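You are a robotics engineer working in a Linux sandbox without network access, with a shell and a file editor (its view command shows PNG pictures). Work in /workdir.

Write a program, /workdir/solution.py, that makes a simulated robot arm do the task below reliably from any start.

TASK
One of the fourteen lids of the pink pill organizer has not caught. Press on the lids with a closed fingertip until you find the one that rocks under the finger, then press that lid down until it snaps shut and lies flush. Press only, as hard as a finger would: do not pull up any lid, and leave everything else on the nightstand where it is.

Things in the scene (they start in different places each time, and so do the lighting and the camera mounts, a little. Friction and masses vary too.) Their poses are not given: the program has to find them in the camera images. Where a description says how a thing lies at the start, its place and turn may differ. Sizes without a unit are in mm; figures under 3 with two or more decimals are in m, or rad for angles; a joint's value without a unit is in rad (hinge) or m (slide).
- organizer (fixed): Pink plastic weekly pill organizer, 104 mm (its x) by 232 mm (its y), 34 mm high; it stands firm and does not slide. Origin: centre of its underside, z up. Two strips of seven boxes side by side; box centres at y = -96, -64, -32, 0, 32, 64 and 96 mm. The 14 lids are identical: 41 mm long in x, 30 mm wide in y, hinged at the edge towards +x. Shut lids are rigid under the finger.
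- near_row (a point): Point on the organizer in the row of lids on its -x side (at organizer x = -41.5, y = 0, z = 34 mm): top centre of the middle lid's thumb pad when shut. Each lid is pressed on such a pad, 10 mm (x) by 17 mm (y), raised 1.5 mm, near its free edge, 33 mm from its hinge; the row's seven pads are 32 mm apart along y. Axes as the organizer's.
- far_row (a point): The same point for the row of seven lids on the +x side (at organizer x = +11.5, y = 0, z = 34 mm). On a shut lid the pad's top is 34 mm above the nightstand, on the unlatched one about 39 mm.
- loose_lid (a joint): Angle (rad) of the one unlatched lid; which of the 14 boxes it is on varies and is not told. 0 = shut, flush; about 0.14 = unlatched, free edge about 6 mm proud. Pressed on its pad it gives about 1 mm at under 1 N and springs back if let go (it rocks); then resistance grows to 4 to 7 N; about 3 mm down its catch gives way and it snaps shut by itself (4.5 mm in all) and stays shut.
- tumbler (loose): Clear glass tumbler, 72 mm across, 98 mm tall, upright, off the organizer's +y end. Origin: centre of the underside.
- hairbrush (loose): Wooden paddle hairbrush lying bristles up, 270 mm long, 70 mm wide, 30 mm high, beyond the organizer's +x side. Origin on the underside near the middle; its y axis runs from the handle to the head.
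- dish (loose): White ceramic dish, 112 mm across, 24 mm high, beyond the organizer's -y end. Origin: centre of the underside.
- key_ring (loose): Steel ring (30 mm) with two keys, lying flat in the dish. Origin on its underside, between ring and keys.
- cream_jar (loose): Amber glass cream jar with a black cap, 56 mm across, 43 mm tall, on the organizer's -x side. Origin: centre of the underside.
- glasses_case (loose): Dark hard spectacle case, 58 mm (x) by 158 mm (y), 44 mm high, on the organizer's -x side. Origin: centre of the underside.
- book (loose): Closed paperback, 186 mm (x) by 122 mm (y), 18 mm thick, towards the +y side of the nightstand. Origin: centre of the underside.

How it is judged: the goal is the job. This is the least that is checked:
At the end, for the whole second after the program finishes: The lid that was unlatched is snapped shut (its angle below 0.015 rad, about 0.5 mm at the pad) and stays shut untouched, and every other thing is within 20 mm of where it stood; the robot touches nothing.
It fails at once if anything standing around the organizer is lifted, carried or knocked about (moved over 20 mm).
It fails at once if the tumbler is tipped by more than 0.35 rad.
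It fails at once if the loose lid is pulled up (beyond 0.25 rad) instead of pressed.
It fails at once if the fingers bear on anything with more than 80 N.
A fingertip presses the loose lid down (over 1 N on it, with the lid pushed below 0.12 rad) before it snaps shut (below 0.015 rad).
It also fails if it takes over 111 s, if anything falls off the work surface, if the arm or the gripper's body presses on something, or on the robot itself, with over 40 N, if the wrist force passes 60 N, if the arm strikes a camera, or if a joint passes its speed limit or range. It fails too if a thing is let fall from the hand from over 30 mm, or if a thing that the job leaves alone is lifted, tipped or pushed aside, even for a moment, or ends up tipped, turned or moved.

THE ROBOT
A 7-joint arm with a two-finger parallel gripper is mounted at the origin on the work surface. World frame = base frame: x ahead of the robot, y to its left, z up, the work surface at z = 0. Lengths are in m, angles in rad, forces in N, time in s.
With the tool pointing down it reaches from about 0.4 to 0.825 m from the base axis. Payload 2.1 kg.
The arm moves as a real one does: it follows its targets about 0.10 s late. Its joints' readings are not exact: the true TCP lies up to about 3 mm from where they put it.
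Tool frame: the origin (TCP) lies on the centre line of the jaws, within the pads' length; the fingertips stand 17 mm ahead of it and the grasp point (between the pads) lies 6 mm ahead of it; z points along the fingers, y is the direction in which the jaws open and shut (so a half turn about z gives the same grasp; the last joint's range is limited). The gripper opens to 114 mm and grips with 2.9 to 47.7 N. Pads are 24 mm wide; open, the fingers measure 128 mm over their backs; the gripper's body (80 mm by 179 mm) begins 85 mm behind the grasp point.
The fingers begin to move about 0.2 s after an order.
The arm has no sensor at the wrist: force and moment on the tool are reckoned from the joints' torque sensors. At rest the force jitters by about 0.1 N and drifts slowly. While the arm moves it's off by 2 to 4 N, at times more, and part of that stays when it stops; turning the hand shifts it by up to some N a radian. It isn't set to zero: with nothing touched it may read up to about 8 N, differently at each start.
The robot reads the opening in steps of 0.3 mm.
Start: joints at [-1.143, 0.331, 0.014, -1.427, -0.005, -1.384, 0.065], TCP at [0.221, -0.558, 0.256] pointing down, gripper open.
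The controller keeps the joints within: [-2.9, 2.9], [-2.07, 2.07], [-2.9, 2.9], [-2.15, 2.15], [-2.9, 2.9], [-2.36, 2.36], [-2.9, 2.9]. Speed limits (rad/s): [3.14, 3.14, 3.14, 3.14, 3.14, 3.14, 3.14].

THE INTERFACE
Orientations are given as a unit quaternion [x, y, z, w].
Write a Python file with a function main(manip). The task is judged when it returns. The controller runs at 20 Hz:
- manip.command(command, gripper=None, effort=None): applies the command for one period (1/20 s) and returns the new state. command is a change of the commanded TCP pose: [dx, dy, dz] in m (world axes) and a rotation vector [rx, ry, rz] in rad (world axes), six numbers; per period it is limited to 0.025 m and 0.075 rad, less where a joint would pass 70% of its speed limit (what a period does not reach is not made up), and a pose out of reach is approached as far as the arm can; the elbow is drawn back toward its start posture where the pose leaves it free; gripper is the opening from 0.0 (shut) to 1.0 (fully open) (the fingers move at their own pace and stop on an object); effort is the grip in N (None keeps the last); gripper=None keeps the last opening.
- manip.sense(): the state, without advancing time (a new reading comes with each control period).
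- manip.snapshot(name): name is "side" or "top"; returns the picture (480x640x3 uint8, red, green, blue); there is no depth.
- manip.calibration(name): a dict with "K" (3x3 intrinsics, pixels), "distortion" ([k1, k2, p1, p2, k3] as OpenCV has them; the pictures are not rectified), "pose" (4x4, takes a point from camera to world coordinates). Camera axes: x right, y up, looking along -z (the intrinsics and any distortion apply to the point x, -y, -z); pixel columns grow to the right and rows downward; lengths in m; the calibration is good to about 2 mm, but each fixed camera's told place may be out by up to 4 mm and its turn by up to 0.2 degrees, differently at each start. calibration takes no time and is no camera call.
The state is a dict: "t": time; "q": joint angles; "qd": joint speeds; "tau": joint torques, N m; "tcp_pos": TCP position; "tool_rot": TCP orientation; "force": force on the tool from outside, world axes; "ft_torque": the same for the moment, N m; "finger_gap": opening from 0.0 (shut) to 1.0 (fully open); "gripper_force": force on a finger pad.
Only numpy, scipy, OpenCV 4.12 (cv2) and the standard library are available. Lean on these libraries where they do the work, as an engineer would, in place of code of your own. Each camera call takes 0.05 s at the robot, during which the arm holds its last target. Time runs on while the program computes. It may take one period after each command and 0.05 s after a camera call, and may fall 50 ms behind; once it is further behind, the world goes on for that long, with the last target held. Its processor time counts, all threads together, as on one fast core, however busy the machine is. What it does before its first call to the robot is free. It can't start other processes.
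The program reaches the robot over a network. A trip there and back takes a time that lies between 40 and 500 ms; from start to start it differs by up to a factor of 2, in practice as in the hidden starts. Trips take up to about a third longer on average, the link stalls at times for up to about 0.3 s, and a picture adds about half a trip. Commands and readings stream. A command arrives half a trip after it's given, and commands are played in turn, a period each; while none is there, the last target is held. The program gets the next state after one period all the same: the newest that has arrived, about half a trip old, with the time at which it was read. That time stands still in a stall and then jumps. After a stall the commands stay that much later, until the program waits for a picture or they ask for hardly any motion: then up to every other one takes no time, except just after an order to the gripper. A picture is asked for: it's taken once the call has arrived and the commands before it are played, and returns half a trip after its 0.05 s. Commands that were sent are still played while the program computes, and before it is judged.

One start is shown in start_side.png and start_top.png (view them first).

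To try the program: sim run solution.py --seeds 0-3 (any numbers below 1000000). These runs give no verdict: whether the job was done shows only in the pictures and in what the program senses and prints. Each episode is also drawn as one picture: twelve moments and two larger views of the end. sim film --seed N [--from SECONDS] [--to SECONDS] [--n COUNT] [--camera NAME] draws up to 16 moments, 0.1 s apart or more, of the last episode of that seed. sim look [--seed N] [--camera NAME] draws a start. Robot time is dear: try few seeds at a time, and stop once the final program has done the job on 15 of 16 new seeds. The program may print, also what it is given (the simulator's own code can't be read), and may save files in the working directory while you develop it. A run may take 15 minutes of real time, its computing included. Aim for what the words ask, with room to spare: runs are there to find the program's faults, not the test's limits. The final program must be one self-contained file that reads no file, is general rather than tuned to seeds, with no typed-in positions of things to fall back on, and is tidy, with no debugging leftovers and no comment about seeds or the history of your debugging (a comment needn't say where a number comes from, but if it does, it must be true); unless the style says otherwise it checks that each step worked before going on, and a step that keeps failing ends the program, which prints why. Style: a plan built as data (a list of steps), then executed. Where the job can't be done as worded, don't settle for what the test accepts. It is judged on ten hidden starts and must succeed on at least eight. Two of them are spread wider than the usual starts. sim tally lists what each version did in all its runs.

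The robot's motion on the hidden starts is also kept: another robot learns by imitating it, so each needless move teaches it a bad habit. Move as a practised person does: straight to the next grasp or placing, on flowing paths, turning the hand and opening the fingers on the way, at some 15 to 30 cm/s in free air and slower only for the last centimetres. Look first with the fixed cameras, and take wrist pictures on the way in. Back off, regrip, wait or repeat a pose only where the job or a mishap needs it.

View /workdir/start_side.png

View /workdir/start_top.png

```bash
cd /workdir; ls -la; sim --help; sim run --help; sim look --help; sim film --help; nproc
```

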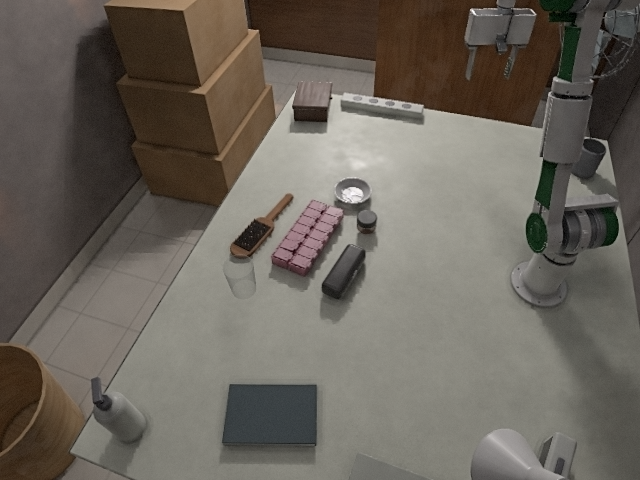

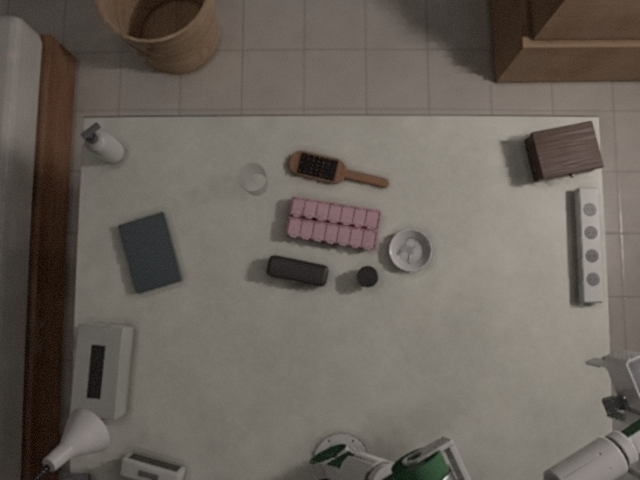

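```text
total 760
drwxr-xr-x  3 agent agent   4096 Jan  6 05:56 .
drwxr-xr-x 23 root  root    4096 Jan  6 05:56 ..
drwxr-xr-x  2 agent agent   4096 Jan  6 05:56 pics
-rw-r--r--  1 agent agent 396421 Jan  1  1970 start_side.png
-rw-r--r--  1 agent agent 364774 Jan  1  1970 start_top.png
usage: sim [-h] {run,look,film,tally} ...

positional arguments:
  {run,look,film,tally}

options:
  -h, --help            show this help message and exit
usage: sim run [-h] [--seeds SEEDS] [--film] program

positional arguments:
  program

options:
  -h, --help     show this help message and exit
  --seeds SEEDS
  --film
usage: sim look [-h] [--seed SEED] [--camera CAMERA]

options:
  -h, --help       show this help message and exit
  --seed SEED
  --camera CAMERA
usage: sim film [-h] [--seed SEED] [--from START] [--to STOP] [--n N]
                [--camera CAMERA]

options:
  -h, --help       show this help message and exit
  --seed SEED
  --from START
  --to STOP
  --n N
  --camera CAMERA
4
```

```bash
cd /workdir; mkdir -p d; cat > grab.py <<'E'
import numpy as np, cv2, pickle, time
def main(manip):
    s=manip.sense()
    out={'s':s}
    for n in ('top','side'):
        out[n]=[manip.snapshot(n) for _ in range(3)]
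        out['c'+n]=manip.calibration(n)
        print(manip.sense()['t'])
    print(s, out['ctop'], out['cside'])
    pickle.dump(out,open('d/g_%d.pkl'%int(time.time()*1000),'wb'))
E
sim run grab.py --seeds 0-3; ls d pics; python -c "import matplotlib; print(matplotlib.__version__)"
```

```text
seed 0: ran (4.14 s)
  peaks (forces smoothed over 0.04 s; joint_speed as a share of its limit): {'wrist_N': 0.18, 'joint_speed': 0.0}
  printed:
    1.2667
    2.6917
    {'t': 0.0, 'q': array([-1.14342005,  0.33475692,  0.01734454, -1.43142661, -0.00445882,
           -1.3835369 ,  0.06626861]), 'qd': array([-0.0019876 ,  0.00337195, -0.00059345, -0.00339659,  0.00306416,
           -0.00255786,  0.00080824]), 'tau': array([ -1.60115193, -20.89032896,  -2.26014482,  11.56629099,
            -1.36437394,  -0.03820983,   0.12520305]), 'tcp_pos': array([ 0.22168026, -0.55618034,  0.25107179]), 'tool_rot': array([ 0.82745827, -0.56151229, -0.00315034, -0.00261292]), 'force': array([ 1.99649772,  1.73396218, -2.77021502]), 'ft_torque': array([ 0.27712991, -0.20990557,  0.06772066]), 'gripper_force': 0.0, 'finger_gap': 1.0000176149374669} {'K': array([[557.20112292,   0.        , 316.76404117],
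           [  0.        , 557.20112292, 244.3665805 ],
           [  0.        ,   0.        ,   1.        ]]), 'distortion': array([-0.05918449,  0.        ,  0.        ,  0.        ,  0.        ]), 'pose': array([[ 1.24767137e-02,  9.93526562e-01, -1.12912808e-01,
             3.79387039e-01],
           [-9.99922126e-01,  1.24276273e-02, -1.13861574e-03,
             4.62895102e-02],
           [ 2.71993308e-04,  1.12918221e-01,  9.93604248e-01,
             1.43444083e+00],
           [ 0.00000000e+00,  0.00000000e+00,  0.00000000e+00,
             1.00000000e+00]])} {'K': array([[446.88982501,   0.        , 324.15388542],
           [  0.        , 446.88982501, 237.67379795],
           [  0.        ,   0.        ,   1.        ]]), 'distortion': array([-0.08824874,  0.        ,  0.        ,  0.        ,  0.        ]), 'pose': array([[-0.95678326,  0.22096397, -0.18905215,  0.32029635],
           [-0.2907806 , -0.73483556,  0.61275063,  0.75824129],
           [-0.00352643,  0.64124225,  0.7673304 ,  0.94404629],
           [ 0.        ,  0.        ,  0.        ,  1.        ]])}
seed 1: ran (3.94 s)
  peaks (forces smoothed over 0.04 s; joint_speed as a share of its limit): {'wrist_N': 0.18, 'joint_speed': 0.0}
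  printed:
    1.1917
    2.5167
    {'t': 0.0, 'q': array([-1.14341867,  0.33475819,  0.01734261, -1.43142798, -0.00445843,
           -1.38353324,  0.06626587]), 'qd': array([-0.00183145,  0.00376852,  0.00144384, -0.00247281,  0.0031982 ,
           -0.00336841,  0.00111417]), 'tau': array([ 9.02728476e-01, -2.02090440e+01, -2.21436622e-01,  9.77602930e+00,
           -3.35840134e-01, -6.71017990e-01,  4.29345022e-03]), 'tcp_pos': array([ 0.22168039, -0.55618086,  0.25107046]), 'tool_rot': array([ 0.8274589 , -0.56151137, -0.00314996, -0.00261257]), 'force': array([-0.32287525, -3.15266547, -0.75479889]), 'ft_torque': array([-0.01862298,  0.00793439, -0.04575052]), 'gripper_force': 0.0, 'finger_gap': 1.0000176149374669} {'K': array([[557.20112292,   0.        , 316.76404117],
           [  0.        , 557.20112292, 244.3665805 ],
           [  0.        ,   0.        ,   1.        ]]), 'distortion': array([-0.05918449,  0.        ,  0.        ,  0.        ,  0.        ]), 'pose': array([[ 0.01417737,  0.99311549, -0.11627821,  0.38122015],
           [-0.99965479,  0.01665037,  0.02032426,  0.06621051],
           [ 0.02212041,  0.11594993,  0.99300871,  1.41791653],
           [ 0.        ,  0.        ,  0.        ,  1.        ]])} {'K': array([[446.88982501,   0.        , 324.15388542],
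           [  0.        , 446.88982501, 237.67379795],
           [  0.        ,   0.        ,   1.        ]]), 'distortion': array([-0.08824874,  0.        ,  0.        ,  0.        ,  0.        ]), 'pose': array([[-0.96713089,  0.19416538, -0.16418781,  0.33671874],
           [-0.25427202, -0.74327127,  0.61878393,  0.75588402],
           [-0.00188966,  0.64019343,  0.76821143,  0.93962845],
           [ 0.        ,  0.        ,  0.        ,  1.        ]])}
seed 2: ran (5.11 s)
  peaks (forces smoothed over 0.04 s; joint_speed as a share of its limit): {'wrist_N': 0.18, 'joint_speed': 0.0}
  printed:
    1.7
    3.6167
    {'t': 0.0, 'q': array([-1.14341681,  0.33475824,  0.0173435 , -1.43142673, -0.00445994,
           -1.38353213,  0.0662668 ]), 'qd': array([-0.00025411,  0.00419457,  0.00093084, -0.00417507,  0.00306638,
           -0.00391327,  0.00078408]), 'tau': array([ 5.89235004e-02, -2.08293042e+01, -9.53794310e-01,  1.12205350e+01,
           -8.95308718e-01, -3.21499479e-01, -1.31969050e-02]), 'tcp_pos': array([ 0.22168185, -0.55618132,  0.251071  ]), 'tool_rot': array([ 0.82745948, -0.56151052, -0.00314926, -0.00261147]), 'force': array([-0.16807728,  0.03159964, -2.77641509]), 'ft_torque': array([ 0.05736112, -0.20824825, -0.00758412]), 'gripper_force': 0.0, 'finger_gap': 1.0000176149374669} {'K': array([[557.20112292,   0.        , 316.76404117],
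           [  0.        , 557.20112292, 244.3665805 ],
           [  0.        ,   0.        ,   1.        ]]), 'distortion': array([-0.05918449,  0.        ,  0.        ,  0.        ,  0.        ]), 'pose': array([[ 2.66256297e-03,  9.93920347e-01, -1.10069318e-01,
             3.77285804e-01],
           [-9.99683245e-01, -1.09101334e-04, -2.51673915e-02,
             3.85083029e-02],
           [-2.50263912e-02,  1.10101463e-01,  9.93605227e-01,
             1.41692815e+00],
           [ 0.00000000e+00,  0.00000000e+00,  0.00000000e+00,
             1.00000000e+00]])} {'K': array([[446.88982501,   0.        , 324.15388542],
           [  0.        , 446.88982501, 237.67379795],
           [  0.        ,   0.        ,   1.        ]]), 'distortion': array([-0.08824874,  0.        ,  0.        ,  0.        ,  0.        ]), 'pose': array([[-0.95212303,  0.24061332, -0.18859207,  0.32116459],
           [-0.30551226, -0.72640256,  0.61563104,  0.76556197],
           [ 0.01113526,  0.64377368,  0.76513492,  0.94739709],
           [ 0.        ,  0.        ,  0.        ,  1.        ]])}
seed 3: ran (4.17 s)
  peaks (forces smoothed over 0.04 s; joint_speed as a share of its limit): {'wrist_N': 0.18, 'joint_speed': 0.0}
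  printed:
    1.2833
    2.725
    {'t': 0.0, 'q': array([-1.14341815,  0.33475799,  0.01734212, -1.43142689, -0.00445657,
           -1.38353397,  0.06626723]), 'qd': array([-8.11503402e-04,  4.40532043e-03,  8.01768245e-05, -3.92644922e-03,
            2.54903947e-03, -4.82868261e-03,  6.44828898e-04]), 'tau': array([ -0.96308099, -17.82476025,  -1.60693876,   9.07373528,
            -0.81883085,  -0.26662489,   0.12186087]), 'tcp_pos': array([ 0.22168103, -0.55618074,  0.25107101]), 'tool_rot': array([ 0.82745843, -0.56151206, -0.0031493 , -0.00261315]), 'force': array([1.27437073, 0.98862731, 2.06002692]), 'ft_torque': array([-0.020581  , -0.09736086,  0.0539284 ]), 'gripper_force': 0.0, 'finger_gap': 1.0000176149374669} {'K': array([[557.20112292,   0.        , 316.76404117],
           [  0.        , 557.20112292, 244.3665805 ],
           [  0.        ,   0.        ,   1.        ]]), 'distortion': array([-0.05918449,  0.        ,  0.        ,  0.        ,  0.        ]), 'pose': array([[ 0.01483409,  0.99674691, -0.0792184 ,  0.40642368],
           [-0.99988064,  0.01444506, -0.00548177,  0.03486862],
           [-0.00431963,  0.07929026,  0.99684221,  1.45026003],
           [ 0.        ,  0.        ,  0.        ,  1.        ]])} {'K': array([[446.88982501,   0.        , 324.15388542],
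           [  0.        , 446.88982501, 237.67379795],
           [  0.        ,   0.        ,   1.        ]]), 'distortion': array([-0.08824874,  0.        ,  0.        ,  0.        ,  0.        ]), 'pose': array([[-0.9609939 ,  0.22011611, -0.16745034,  0.3377581 ],
           [-0.27644525, -0.7463413 ,  0.60543595,  0.76683158],
           [ 0.0082911 ,  0.62811111,  0.77807949,  0.93589906],
           [ 0.        ,  0.        ,  0.        ,  1.        ]])}
4 run
d:
g_1799214997676.pkl
g_1799214998053.pkl
g_1799214998239.pkl
g_1799214998950.pkl

pics:
Traceback (most recent call last):
  File "<string>", line 1, in <module>
    import matplotlib; print(matplotlib.__version__)
    ^^^^^^^^^^^^^^^^^
ModuleNotFoundError: No module named 'matplotlib'
```

```bash
cd /workdir; cat > v.py <<'E'
import pickle,glob,cv2,numpy as np
rows=[]
for f in sorted(glob.glob('d/g_*.pkl')):
    d=pickle.load(open(f,'rb')); r=[]
    for n in ('top','side'):
        im=d[n][0]
        h=cv2.cvtColor(im,cv2.COLOR_RGB2HSV)
        m=(((h[...,0]>155)|(h[...,0]<2))&(h[...,1]>50)&(h[...,2]>70)).astype(np.uint8)
        k,l,st,c=cv2.connectedComponentsWithStats(m); i=1+st[1:,4].argmax(); x,y=c[i].astype(int)
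        r.append(cv2.resize(im[y-50:y+50,x-60:x+60,::-1],None,fx=7,fy=7,interpolation=cv2.INTER_CUBIC))
    rows.append(np.hstack(r))
cv2.imwrite('d/a.png',np.vstack(rows[:2]));cv2.imwrite('d/b.png',np.vstack(rows[2:]))
E
python v.py
```

View /workdir/d/a.png

View /workdir/d/b.png

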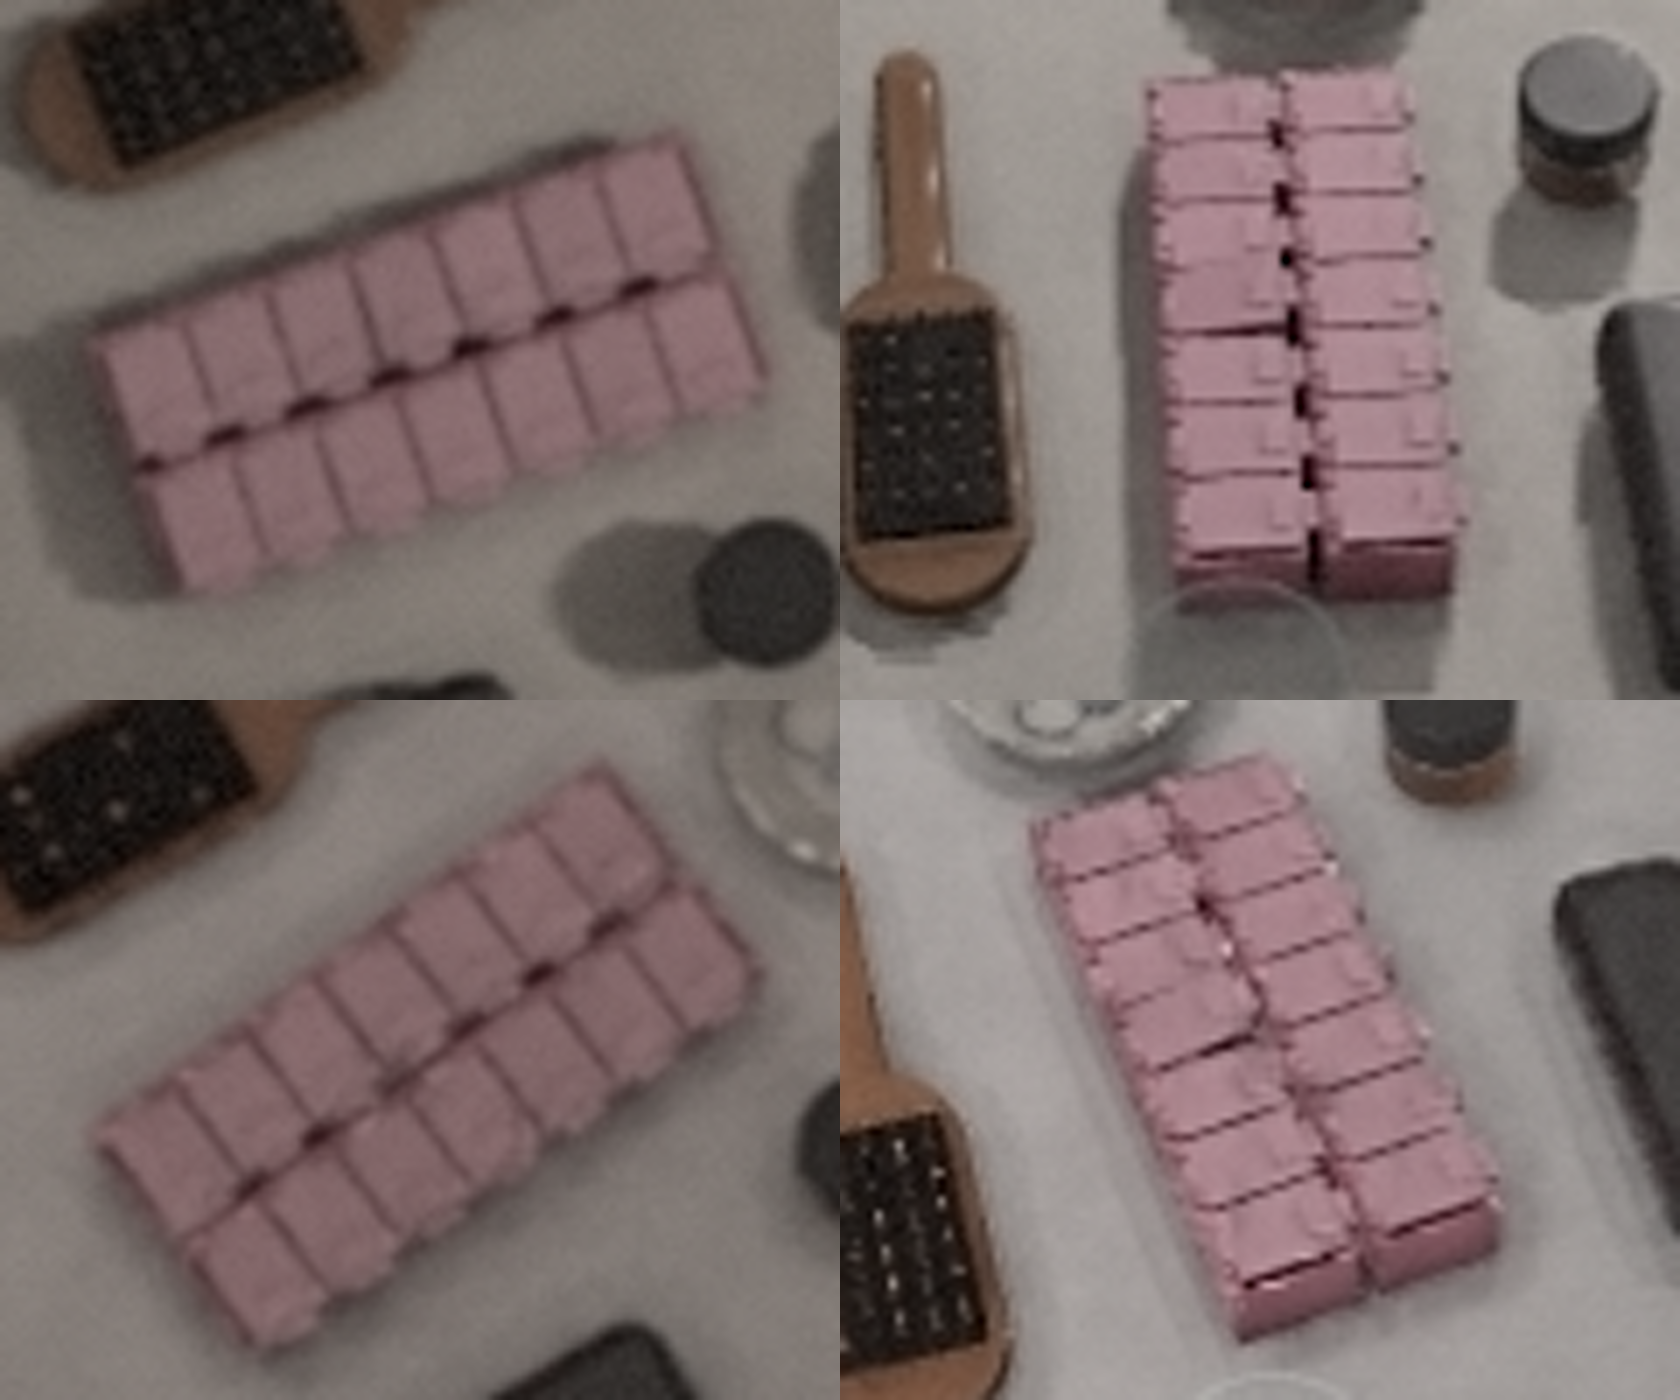

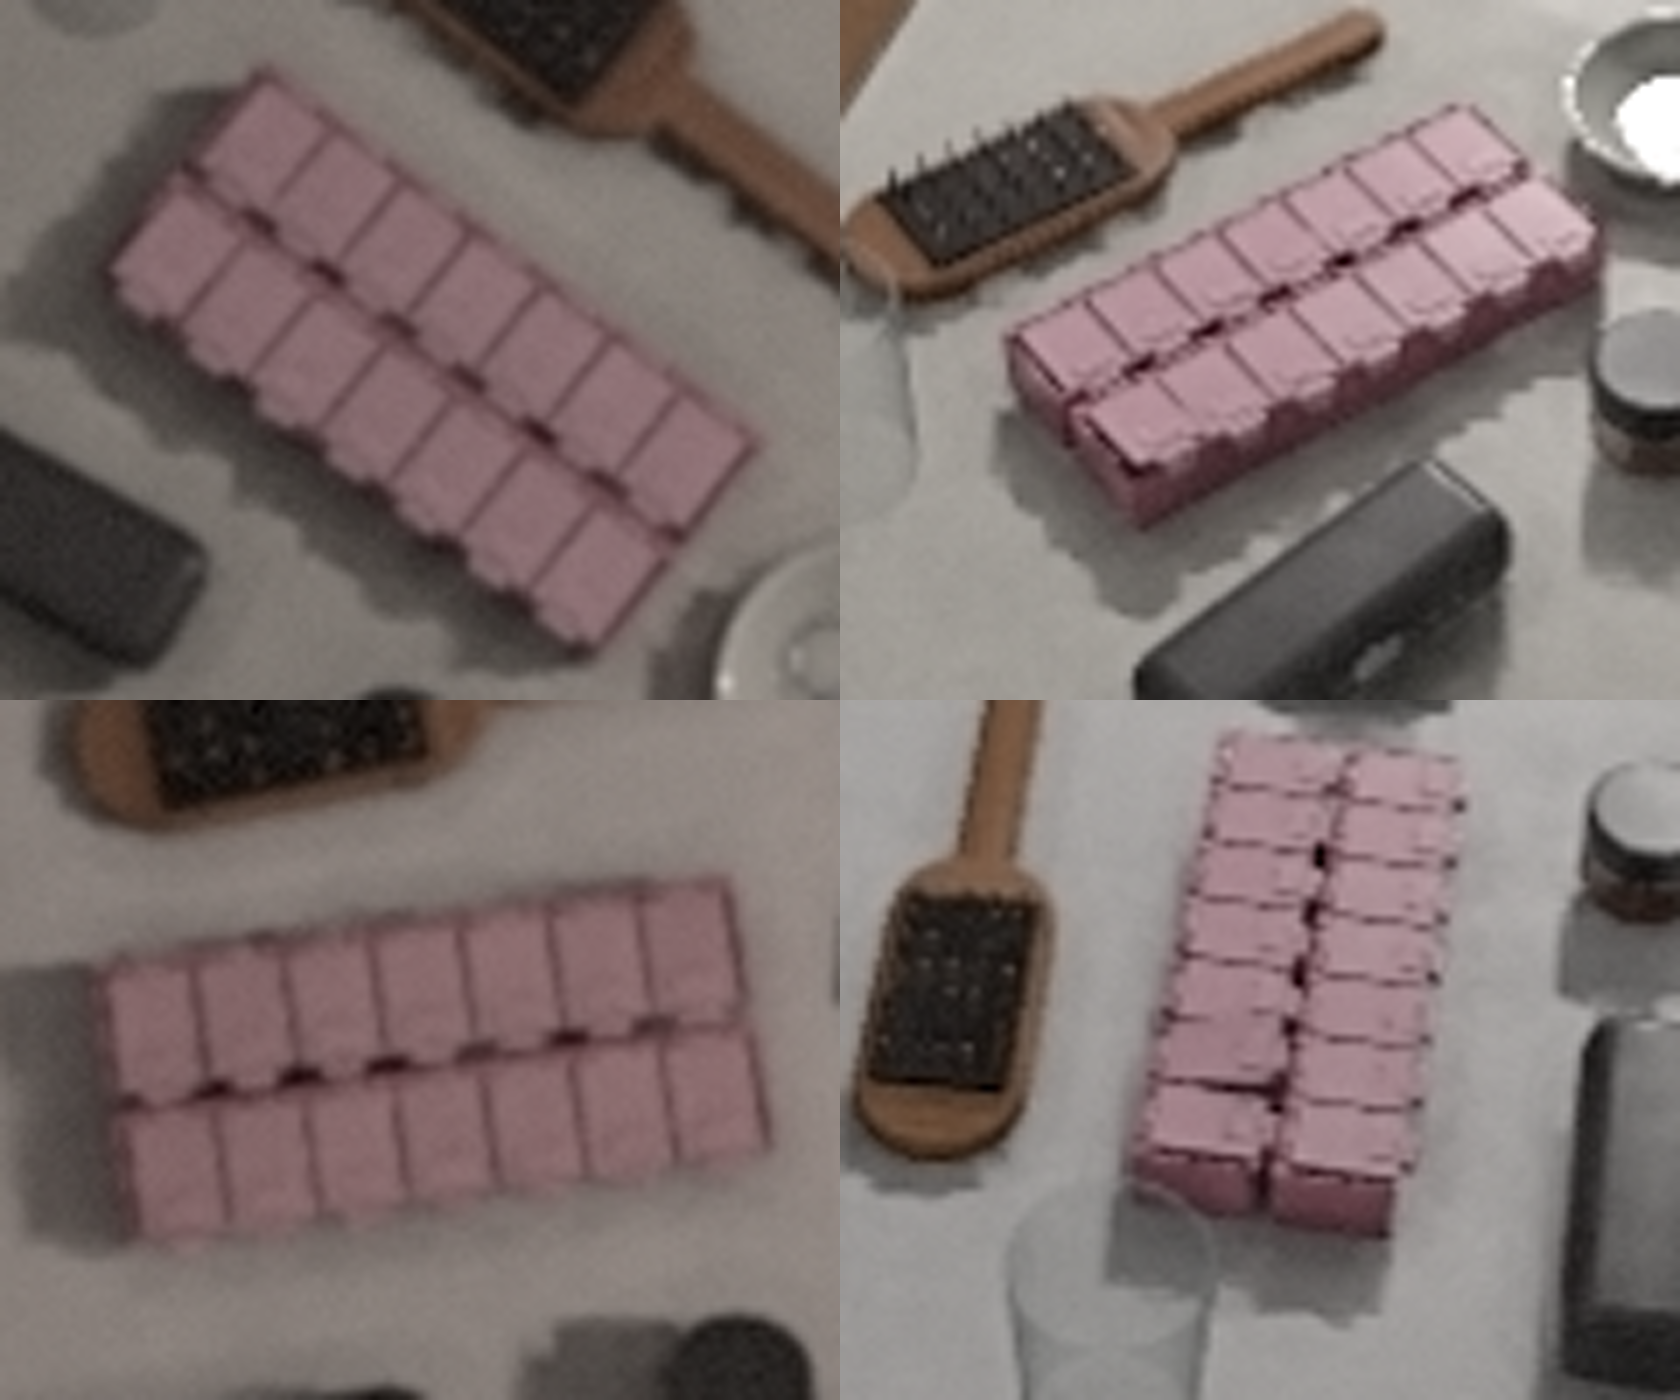

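```bash
cd /workdir; cat > grab.py <<'E'
import numpy as np, cv2, pickle, time
def main(manip):
    out={}
    for n in ('top','side'):
        out[n]=[manip.snapshot(n)]
        out['c'+n]=manip.calibration(n)
    pickle.dump(out,open('d/new.pkl','wb'))
E
python - <<'E'
import glob,pickle,os
ref={0:0.379387,1:0.381220,2:0.377286,3:0.406424}
for f in glob.glob('d/g_*.pkl'):
    x=pickle.load(open(f,'rb'))['ctop']['pose'][0,3]
    os.rename(f,'d/s%03d.pkl'%min(ref,key=lambda k:abs(ref[k]-x)))
E
for s in $(seq 4 23); do sim run grab.py --seeds $s | head -1; mv d/new.pkl d/s$(printf %03d $s).pkl; done
cat > v.py <<'E'
import pickle,glob,cv2,numpy as np
for n in ('top','side'):
    ims=[cv2.resize(pickle.load(open(f,'rb'))[n][0][...,::-1],(320,240),interpolation=cv2.INTER_AREA) for f in sorted(glob.glob('d/s*.pkl'))]
    cv2.imwrite('d/%s.png'%n,np.vstack([np.hstack(ims[i:i+6]) for i in range(0,24,6)]))
E
python v.py
```

View /workdir/d/top.png

View /workdir/d/side.png

```text
seed 4: ran (2.67 s)
seed 5: ran (2.25 s)
seed 6: ran (2.32 s)
seed 7: ran (2.26 s)
seed 8: ran (2.56 s)
seed 9: ran (2.58 s)
seed 10: ran (2.23 s)
seed 11: ran (2.23 s)
seed 12: ran (2.38 s)
seed 13: ran (2.29 s)
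seed 14: ran (2.41 s)
seed 15: ran (2.88 s)
seed 16: ran (2.38 s)
seed 17: ran (2.75 s)
seed 18: ran (2.23 s)
seed 19: ran (2.29 s)
seed 20: ran (2.87 s)
seed 21: ran (2.24 s)
seed 22: ran (2.55 s)
seed 23: ran (2.33 s)
```

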